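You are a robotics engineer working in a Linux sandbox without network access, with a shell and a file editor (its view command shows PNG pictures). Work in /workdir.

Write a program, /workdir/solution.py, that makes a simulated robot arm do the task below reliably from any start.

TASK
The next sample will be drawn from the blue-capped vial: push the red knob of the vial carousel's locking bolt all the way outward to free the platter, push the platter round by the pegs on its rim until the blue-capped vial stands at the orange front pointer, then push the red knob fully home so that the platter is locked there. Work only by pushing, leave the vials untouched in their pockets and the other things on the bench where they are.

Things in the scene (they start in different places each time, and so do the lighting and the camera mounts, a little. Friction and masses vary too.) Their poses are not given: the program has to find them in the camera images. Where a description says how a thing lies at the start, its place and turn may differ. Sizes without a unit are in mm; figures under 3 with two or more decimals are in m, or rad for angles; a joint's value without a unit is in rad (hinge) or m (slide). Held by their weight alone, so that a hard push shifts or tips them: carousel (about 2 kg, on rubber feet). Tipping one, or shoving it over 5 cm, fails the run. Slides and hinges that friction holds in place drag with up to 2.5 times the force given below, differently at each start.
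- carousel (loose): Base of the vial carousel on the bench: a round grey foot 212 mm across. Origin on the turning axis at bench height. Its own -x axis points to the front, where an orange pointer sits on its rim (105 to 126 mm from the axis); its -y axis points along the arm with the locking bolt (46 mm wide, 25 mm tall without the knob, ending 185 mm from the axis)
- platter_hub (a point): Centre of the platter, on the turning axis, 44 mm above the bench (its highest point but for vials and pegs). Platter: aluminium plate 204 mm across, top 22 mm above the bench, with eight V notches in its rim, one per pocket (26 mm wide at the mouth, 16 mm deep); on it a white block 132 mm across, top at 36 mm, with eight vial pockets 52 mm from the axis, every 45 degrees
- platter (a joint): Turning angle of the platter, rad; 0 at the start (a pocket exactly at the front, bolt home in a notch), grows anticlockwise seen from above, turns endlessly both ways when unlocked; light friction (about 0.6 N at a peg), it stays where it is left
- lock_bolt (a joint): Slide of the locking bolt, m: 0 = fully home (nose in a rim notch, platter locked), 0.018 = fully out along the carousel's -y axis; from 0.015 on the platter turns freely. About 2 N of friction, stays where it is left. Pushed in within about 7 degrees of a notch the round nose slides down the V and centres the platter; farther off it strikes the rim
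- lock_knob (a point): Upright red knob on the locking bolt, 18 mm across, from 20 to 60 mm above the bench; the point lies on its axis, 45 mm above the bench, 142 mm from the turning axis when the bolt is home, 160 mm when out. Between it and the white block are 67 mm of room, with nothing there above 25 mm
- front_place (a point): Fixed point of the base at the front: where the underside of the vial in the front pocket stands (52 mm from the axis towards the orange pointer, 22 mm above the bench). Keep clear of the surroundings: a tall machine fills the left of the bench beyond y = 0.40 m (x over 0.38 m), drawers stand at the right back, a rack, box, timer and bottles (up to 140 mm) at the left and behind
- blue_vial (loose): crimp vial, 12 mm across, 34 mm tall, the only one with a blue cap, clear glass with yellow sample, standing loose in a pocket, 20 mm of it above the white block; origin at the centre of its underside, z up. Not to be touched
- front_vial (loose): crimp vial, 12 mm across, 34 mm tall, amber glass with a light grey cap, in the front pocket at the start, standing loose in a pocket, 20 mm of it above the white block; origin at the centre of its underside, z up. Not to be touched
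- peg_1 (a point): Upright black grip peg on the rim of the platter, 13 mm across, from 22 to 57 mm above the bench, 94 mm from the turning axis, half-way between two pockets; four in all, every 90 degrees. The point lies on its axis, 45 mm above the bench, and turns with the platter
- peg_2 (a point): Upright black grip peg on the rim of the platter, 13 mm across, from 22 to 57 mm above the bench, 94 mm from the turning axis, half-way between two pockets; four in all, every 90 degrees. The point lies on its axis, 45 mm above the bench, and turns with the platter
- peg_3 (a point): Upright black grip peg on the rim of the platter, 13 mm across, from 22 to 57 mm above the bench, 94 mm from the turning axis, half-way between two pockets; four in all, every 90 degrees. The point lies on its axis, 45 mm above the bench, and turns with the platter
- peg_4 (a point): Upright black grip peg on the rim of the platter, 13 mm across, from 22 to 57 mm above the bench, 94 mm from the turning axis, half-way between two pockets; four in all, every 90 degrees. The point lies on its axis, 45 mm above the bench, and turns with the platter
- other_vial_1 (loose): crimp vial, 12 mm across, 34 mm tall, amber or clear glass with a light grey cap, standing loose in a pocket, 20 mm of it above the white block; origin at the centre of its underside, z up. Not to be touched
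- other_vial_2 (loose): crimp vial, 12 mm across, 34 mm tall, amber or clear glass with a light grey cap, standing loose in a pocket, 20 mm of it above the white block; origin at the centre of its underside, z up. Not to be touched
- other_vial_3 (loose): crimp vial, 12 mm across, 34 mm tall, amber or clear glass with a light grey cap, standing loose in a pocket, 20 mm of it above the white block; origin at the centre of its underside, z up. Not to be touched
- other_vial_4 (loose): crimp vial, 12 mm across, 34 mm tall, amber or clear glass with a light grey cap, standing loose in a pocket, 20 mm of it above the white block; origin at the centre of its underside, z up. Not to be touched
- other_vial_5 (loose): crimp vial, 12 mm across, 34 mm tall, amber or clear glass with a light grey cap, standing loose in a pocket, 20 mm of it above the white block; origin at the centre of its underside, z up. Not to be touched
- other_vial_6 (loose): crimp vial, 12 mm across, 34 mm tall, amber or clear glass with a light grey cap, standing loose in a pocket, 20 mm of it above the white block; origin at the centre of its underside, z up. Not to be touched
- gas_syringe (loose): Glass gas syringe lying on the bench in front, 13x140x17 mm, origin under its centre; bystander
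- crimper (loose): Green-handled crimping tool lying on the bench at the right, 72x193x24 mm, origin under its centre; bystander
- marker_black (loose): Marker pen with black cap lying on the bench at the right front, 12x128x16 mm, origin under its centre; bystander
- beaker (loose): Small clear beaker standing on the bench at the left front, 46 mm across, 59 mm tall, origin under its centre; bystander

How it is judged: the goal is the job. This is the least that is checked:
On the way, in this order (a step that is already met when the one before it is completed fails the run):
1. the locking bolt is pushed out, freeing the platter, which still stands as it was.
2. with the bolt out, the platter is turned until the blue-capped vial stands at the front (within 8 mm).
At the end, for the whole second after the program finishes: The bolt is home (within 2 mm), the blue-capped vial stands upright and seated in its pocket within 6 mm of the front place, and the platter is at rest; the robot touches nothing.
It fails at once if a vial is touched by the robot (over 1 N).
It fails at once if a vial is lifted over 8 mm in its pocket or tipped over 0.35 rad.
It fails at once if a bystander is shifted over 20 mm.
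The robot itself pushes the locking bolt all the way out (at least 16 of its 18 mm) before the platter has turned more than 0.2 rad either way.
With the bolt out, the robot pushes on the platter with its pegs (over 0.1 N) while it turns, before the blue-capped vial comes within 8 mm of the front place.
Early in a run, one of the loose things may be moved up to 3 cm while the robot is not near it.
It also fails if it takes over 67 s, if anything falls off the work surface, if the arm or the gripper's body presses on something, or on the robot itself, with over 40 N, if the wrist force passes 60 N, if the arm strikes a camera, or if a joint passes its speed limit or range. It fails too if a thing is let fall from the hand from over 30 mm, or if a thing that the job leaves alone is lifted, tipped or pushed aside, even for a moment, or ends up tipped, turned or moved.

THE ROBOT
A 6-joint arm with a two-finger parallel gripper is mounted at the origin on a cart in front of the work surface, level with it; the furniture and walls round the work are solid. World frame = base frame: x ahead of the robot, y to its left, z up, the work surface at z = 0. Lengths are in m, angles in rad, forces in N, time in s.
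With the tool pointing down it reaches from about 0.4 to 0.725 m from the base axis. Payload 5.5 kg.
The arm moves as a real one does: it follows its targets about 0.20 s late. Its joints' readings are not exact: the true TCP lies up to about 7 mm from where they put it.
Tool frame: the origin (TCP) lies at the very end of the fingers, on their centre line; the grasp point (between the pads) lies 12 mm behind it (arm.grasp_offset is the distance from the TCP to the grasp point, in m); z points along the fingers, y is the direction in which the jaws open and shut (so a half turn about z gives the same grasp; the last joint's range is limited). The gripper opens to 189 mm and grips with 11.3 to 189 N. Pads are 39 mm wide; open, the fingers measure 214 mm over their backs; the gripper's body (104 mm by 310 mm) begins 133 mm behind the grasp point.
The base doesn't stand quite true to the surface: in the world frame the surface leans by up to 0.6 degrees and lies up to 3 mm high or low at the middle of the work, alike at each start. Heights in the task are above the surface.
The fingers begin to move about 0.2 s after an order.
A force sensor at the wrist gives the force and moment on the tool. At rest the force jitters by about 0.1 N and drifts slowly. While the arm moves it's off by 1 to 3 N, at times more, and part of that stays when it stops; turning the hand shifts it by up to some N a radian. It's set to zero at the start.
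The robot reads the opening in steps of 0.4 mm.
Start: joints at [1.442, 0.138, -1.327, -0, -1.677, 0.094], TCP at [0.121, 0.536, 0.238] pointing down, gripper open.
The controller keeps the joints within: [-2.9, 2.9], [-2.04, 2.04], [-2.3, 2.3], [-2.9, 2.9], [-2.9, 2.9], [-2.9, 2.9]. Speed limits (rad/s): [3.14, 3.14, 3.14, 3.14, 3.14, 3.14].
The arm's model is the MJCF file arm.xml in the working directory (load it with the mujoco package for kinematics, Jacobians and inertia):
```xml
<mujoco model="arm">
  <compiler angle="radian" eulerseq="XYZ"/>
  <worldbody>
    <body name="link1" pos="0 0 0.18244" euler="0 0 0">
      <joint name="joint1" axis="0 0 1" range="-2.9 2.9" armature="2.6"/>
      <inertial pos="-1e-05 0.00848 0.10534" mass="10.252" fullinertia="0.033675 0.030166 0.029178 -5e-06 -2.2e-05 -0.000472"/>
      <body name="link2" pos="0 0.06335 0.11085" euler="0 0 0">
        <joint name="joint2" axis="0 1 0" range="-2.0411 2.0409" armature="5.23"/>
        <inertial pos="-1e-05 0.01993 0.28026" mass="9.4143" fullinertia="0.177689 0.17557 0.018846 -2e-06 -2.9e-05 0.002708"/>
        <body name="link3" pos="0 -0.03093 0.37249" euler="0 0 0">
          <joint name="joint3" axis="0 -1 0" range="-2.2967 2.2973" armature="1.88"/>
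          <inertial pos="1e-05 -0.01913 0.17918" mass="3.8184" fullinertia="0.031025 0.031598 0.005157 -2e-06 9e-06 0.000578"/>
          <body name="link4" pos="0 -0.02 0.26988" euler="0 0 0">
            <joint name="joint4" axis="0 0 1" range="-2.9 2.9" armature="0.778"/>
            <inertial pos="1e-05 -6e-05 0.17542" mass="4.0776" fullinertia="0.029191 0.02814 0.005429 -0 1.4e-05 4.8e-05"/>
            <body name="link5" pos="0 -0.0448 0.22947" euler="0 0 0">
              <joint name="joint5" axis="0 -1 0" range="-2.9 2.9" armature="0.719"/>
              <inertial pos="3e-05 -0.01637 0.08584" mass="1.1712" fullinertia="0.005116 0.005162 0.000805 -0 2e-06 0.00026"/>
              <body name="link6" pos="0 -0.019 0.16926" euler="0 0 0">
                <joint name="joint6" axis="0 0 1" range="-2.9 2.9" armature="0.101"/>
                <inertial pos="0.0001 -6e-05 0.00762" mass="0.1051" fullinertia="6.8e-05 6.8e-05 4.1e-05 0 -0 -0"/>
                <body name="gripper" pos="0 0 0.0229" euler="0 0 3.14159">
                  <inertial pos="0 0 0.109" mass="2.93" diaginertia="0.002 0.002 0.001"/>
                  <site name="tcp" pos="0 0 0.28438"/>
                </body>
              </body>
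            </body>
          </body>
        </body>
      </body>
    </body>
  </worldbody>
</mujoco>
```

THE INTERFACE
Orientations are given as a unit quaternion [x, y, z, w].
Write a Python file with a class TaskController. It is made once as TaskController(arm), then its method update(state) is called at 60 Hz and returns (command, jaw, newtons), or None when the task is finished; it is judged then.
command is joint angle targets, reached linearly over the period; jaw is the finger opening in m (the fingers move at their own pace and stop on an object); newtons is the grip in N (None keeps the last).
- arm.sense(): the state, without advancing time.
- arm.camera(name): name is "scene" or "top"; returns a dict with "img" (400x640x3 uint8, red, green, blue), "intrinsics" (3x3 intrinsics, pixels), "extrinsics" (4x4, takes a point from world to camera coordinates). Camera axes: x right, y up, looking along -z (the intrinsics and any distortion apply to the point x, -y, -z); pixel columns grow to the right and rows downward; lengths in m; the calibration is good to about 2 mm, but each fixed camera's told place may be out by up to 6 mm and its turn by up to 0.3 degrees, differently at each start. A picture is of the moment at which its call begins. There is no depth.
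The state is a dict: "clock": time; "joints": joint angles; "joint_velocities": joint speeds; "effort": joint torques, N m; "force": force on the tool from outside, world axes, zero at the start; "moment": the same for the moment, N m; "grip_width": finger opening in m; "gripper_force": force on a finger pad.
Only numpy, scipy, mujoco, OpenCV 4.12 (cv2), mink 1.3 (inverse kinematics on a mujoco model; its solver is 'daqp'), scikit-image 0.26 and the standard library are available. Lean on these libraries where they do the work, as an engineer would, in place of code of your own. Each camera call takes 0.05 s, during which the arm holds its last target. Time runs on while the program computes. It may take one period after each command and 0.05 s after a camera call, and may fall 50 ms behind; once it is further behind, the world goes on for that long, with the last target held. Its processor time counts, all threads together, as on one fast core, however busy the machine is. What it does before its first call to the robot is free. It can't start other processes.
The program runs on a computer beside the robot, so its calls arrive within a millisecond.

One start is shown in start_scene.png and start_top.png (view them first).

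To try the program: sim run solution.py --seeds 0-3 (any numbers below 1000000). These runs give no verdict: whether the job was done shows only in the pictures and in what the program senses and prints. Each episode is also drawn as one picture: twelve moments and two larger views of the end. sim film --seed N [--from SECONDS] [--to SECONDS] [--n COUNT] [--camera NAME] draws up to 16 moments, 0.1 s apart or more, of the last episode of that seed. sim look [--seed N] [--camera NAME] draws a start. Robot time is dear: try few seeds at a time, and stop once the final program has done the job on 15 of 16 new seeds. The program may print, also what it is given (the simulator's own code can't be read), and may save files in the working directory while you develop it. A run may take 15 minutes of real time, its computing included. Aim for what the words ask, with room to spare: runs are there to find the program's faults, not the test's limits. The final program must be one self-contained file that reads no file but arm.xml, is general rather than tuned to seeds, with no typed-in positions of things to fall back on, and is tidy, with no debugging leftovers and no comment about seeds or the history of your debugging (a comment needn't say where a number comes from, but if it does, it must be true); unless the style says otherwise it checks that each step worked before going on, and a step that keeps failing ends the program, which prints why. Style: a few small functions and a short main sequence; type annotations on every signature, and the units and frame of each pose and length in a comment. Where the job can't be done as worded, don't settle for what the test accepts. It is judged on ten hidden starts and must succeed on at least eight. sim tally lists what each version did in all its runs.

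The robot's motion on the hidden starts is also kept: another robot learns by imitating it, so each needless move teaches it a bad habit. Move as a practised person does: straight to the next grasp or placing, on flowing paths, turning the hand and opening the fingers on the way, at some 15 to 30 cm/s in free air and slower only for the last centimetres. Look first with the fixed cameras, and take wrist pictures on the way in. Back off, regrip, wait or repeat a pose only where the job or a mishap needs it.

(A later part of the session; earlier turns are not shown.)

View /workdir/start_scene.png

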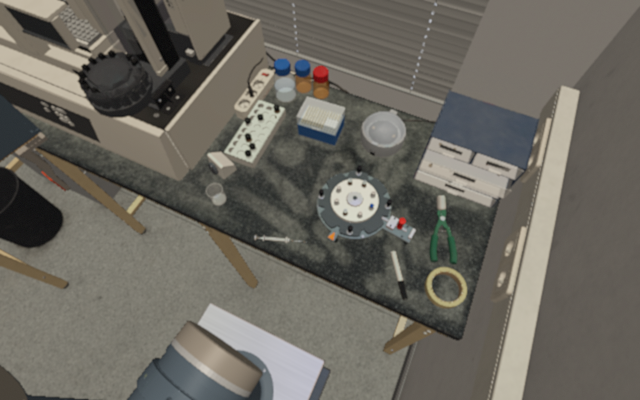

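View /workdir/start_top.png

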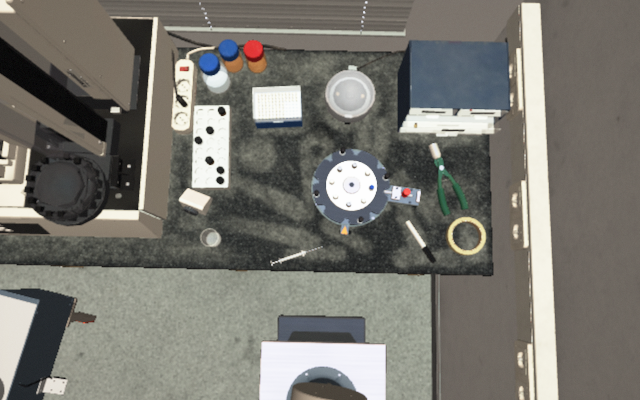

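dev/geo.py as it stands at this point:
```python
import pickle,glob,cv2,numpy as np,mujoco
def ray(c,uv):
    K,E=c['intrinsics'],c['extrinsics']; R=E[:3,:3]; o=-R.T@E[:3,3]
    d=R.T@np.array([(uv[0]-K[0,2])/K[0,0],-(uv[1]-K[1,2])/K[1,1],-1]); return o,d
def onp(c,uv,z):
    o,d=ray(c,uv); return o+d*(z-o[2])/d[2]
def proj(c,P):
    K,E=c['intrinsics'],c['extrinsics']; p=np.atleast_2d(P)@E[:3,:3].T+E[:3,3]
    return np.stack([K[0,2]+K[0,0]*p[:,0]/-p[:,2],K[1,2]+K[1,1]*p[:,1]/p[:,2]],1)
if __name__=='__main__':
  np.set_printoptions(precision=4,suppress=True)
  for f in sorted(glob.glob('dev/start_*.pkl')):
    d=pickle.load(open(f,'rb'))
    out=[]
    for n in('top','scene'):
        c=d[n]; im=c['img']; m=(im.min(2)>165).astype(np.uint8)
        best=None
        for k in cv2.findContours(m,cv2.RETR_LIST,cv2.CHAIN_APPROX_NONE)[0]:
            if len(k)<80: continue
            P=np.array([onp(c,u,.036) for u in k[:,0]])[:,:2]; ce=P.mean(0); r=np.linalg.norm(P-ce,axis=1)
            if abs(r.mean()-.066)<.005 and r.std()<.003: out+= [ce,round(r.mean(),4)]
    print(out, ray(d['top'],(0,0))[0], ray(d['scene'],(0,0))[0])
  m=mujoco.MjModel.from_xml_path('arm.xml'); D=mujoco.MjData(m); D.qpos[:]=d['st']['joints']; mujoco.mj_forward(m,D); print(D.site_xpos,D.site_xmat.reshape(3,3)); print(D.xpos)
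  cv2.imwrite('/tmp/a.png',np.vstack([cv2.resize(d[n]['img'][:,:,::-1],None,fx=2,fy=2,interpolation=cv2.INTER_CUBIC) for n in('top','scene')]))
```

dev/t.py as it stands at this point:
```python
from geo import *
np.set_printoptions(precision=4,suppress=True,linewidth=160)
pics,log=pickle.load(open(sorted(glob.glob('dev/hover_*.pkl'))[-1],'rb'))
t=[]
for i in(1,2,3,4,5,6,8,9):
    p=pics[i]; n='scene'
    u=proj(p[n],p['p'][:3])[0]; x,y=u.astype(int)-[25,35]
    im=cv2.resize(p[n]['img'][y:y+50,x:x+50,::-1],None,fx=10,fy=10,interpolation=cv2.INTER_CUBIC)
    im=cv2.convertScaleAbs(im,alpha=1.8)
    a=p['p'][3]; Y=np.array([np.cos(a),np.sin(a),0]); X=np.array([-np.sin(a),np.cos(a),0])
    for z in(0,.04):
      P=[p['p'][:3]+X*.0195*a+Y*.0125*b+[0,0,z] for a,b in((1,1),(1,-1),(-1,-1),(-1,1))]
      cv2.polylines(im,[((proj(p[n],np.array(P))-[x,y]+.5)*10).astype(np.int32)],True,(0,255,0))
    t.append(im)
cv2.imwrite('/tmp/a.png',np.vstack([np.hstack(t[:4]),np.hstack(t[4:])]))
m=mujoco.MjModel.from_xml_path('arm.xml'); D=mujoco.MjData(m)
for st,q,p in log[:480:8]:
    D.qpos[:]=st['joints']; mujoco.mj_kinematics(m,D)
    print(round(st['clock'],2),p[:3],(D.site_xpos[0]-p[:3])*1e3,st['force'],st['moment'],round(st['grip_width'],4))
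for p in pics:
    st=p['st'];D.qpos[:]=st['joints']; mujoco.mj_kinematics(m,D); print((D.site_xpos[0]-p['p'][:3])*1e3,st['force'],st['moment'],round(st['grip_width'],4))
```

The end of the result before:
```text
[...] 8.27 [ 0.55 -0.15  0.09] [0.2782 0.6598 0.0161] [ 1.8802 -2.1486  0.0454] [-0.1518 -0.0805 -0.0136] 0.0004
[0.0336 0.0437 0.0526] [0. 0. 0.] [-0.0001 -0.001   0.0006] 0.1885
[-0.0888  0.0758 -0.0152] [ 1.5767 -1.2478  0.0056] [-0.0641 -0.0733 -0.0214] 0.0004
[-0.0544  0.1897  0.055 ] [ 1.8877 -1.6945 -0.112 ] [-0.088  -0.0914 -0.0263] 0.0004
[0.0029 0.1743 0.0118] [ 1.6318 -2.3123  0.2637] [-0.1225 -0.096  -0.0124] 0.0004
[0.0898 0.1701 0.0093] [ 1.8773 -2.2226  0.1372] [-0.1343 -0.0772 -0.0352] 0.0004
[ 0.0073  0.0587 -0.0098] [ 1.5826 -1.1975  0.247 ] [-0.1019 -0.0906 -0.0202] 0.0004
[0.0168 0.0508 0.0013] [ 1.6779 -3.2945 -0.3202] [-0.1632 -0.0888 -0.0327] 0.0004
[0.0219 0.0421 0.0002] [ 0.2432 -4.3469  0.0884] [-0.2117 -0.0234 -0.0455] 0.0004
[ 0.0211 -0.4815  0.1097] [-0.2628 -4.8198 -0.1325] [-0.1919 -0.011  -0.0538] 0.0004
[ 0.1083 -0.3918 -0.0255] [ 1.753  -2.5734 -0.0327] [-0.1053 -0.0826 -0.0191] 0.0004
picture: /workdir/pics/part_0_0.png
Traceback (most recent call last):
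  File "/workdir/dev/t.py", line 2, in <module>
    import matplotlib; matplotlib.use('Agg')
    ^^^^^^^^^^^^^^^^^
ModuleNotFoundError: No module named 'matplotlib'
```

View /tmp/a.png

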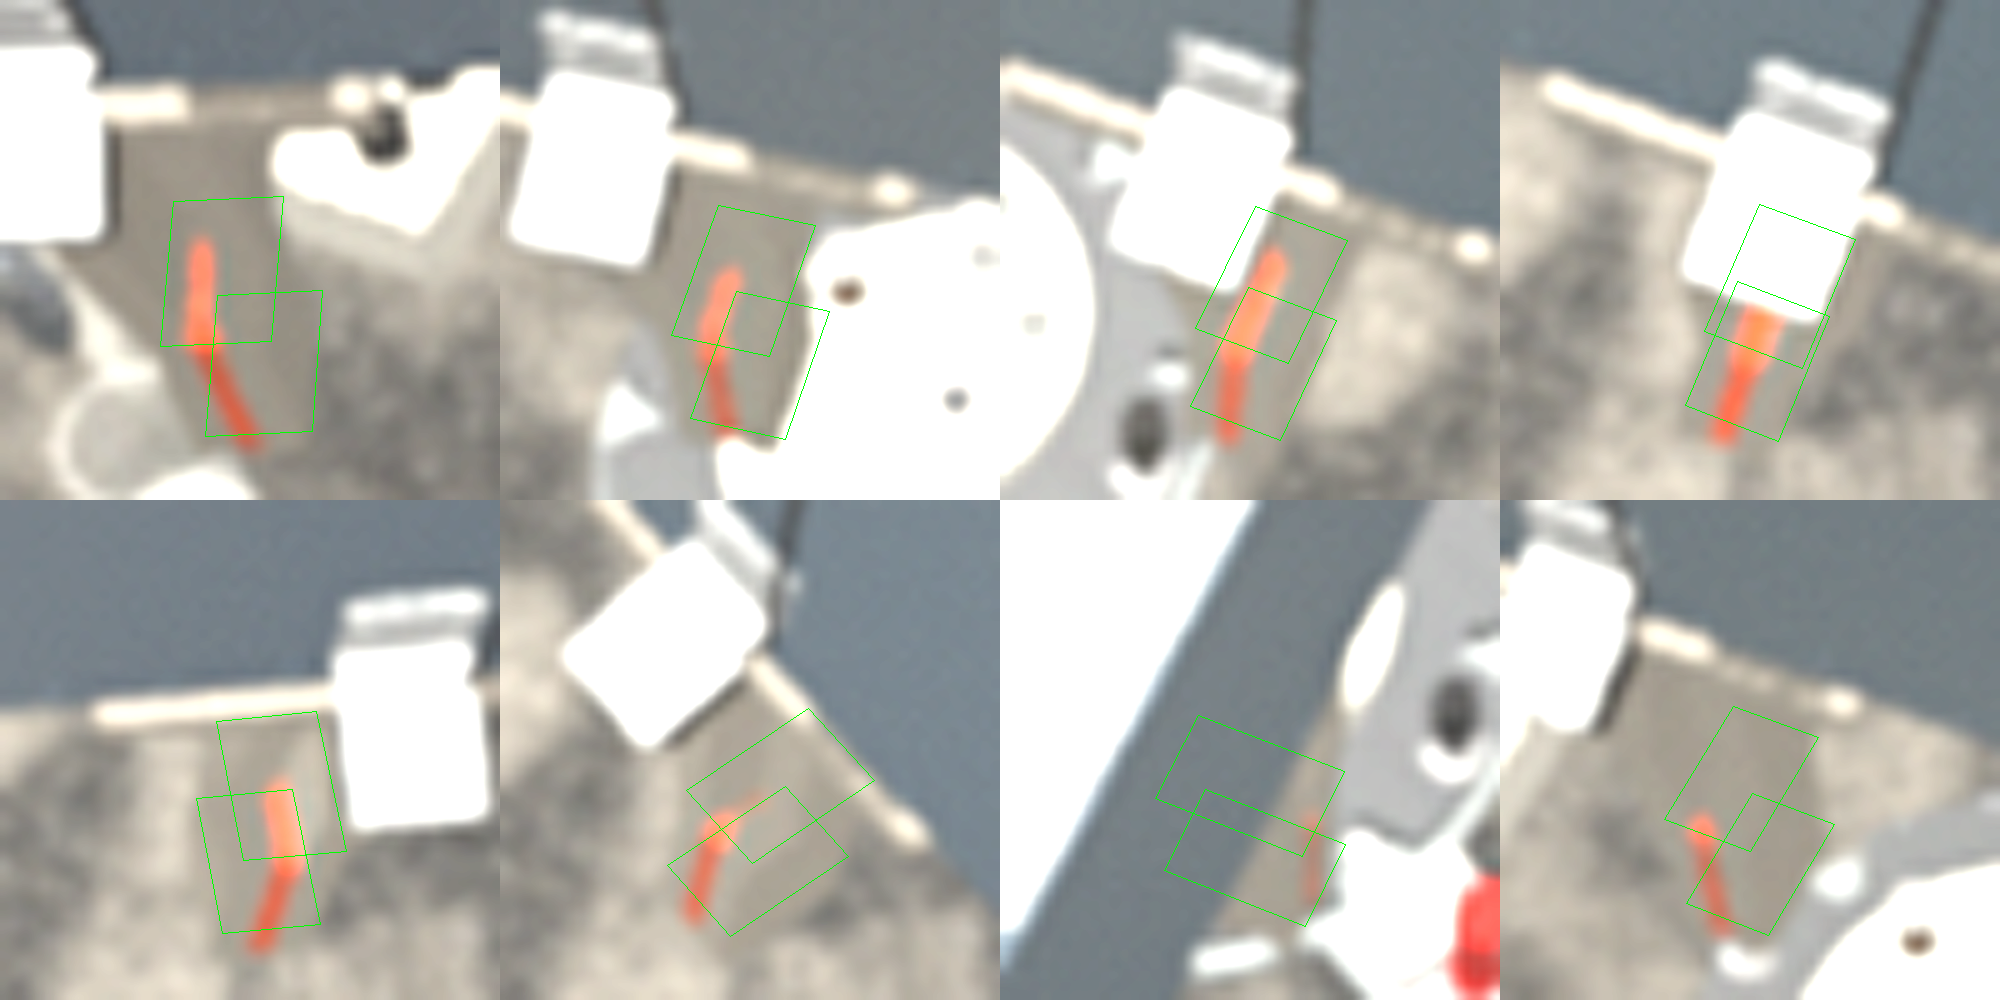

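```bash
cd /workdir; python -c "
import cv2
im=cv2.imread('pics/part_0_0.png'); print(im.shape)"; for s in $(seq 8 23); do sim look --seed $s --camera top; done; ls pics
```

View /workdir/pics/part_0_0.png

```text
(450, 1200, 3)
picture: /workdir/pics/look_2.png
picture: /workdir/pics/look_3.png
picture: /workdir/pics/look_4.png
picture: /workdir/pics/look_5.png
picture: /workdir/pics/look_6.png
picture: /workdir/pics/look_7.png
picture: /workdir/pics/look_8.png
picture: /workdir/pics/look_9.png
picture: /workdir/pics/look_10.png
picture: /workdir/pics/look_11.png
picture: /workdir/pics/look_12.png
picture: /workdir/pics/look_13.png
picture: /workdir/pics/look_14.png
picture: /workdir/pics/look_15.png
picture: /workdir/pics/look_16.png
picture: /workdir/pics/look_17.png
film_9_0.png
look_10.png
look_11.png
look_12.png
look_13.png
look_14.png
look_15.png
look_16.png
look_17.png
look_2.png
look_3.png
look_4.png
look_5.png
look_6.png
look_7.png
look_8.png
look_9.png
part_0_0.png
```

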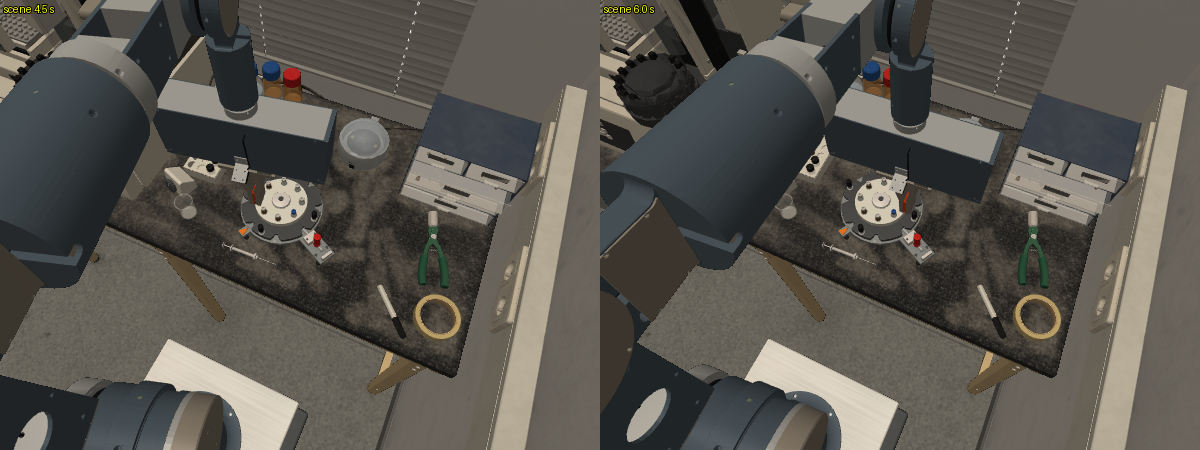

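```bash
cd /workdir; python -c "
import cv2,numpy as np
t=[cv2.imread(f'pics/look_{i}.png') for i in range(2,18)]; print(t[0].shape)
t=[cv2.resize(cv2.resize(i,(640,400))[90:280,240:480],None,fx=2,fy=2,interpolation=cv2.INTER_CUBIC) for i in t]
cv2.imwrite('/tmp/a.png',np.vstack([np.hstack(t[i:i+4]) for i in(0,4,8,12)]))"
```

View /tmp/a.png

```text
(400, 640, 3)
```

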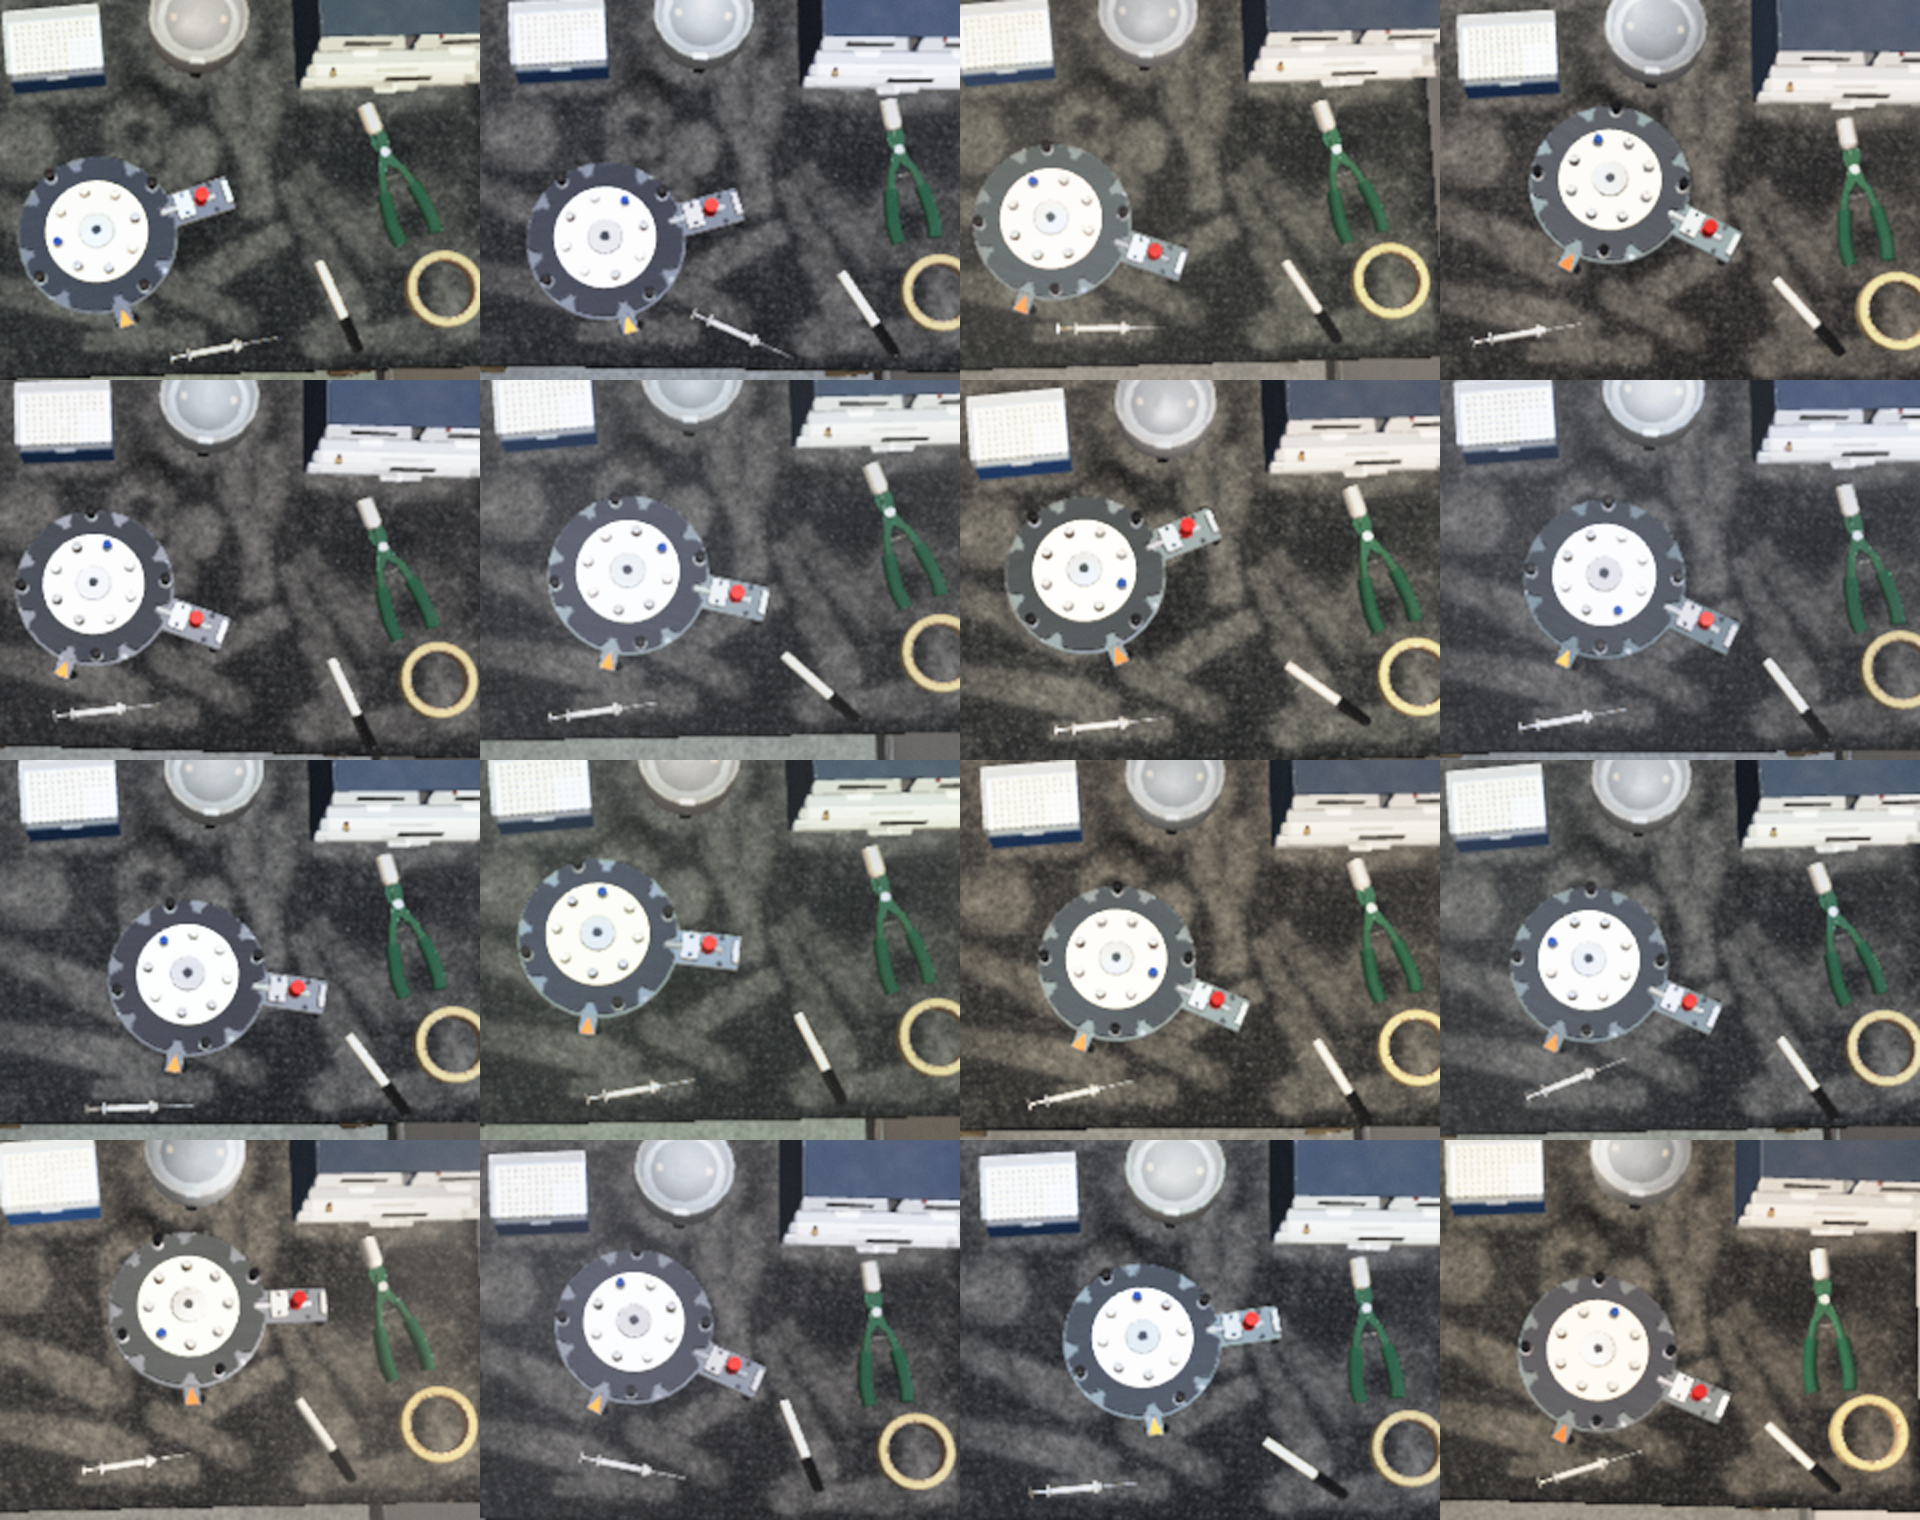

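```bash
cd /workdir; cat > dev/t.py <<'E'
from geo import *
np.set_printoptions(precision=3,suppress=True,linewidth=160)
ds=[pickle.load(open(f,'rb')) for f in sorted(glob.glob('dev/start_*.pkl'))]
def ortho(c,z,x0=.62,x1=.95,y0=-.47,y1=-.12,r=.001):
    X,Y=np.meshgrid(np.arange(x1,x0,-r),np.arange(y1,y0,-r),indexing='ij')
    u=proj(c,np.stack([X.ravel(),Y.ravel(),np.full(X.size,z)],1)).reshape(*X.shape,2).astype(np.float32)
    return cv2.remap(c['img'],u[...,0],u[...,1],cv2.INTER_CUBIC).astype(np.float32)
rows=[]
for z in(.16,.18,.2,.22):
    a=np.mean([ortho(d['top'],z) for d in ds],0); b=np.mean([ortho(d['scene'],z) for d in ds],0)
    rows.append(np.vstack([a,b,(a+b)/2]))
im=np.hstack(rows)[:,:,::-1]*1.4
cv2.imwrite('/tmp/a.png',cv2.resize(im,None,fx=1.4,fy=1.4))
for z in np.arange(.15,.24,.01):
    o=[]
    for n in('top','scene'):
        a=np.mean([ortho(d[n],z) for d in ds],0); b=a[...,2]-a[...,0]; l=a.mean(2)
        col=l[:,150:250].mean(1); g=np.gradient(col); i=np.argmax(g[200:270]>3)+200
        row=b[100:180].mean(0); g=np.gradient(row[::-1]); 
        rl=a[100:180,:,2].mean(0); j=np.argmax(np.gradient(rl)[50:110])+50
        o+=[.95-i*.001,-.12-j*.001]
    print(round(z,2),np.array(o))
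E
python dev/t.py
```

View /tmp/a.png

```text
0.15 [ 0.736 -0.196  0.734 -0.188]
0.16 [ 0.733 -0.195  0.75  -0.188]
0.17 [ 0.729 -0.193  0.746 -0.188]
0.18 [ 0.726 -0.191  0.737 -0.188]
0.19 [ 0.722 -0.189  0.729 -0.188]
0.2 [ 0.719 -0.187  0.72  -0.188]
0.21 [ 0.715 -0.185  0.712 -0.188]
0.22 [ 0.712 -0.184  0.703 -0.188]
0.23 [ 0.708 -0.182  0.695 -0.188]
[ WARN:0@1.224] global loadsave.cpp:1063 imwrite_ Unsupported depth image for selected encoder is fallbacked to CV_8U.
```

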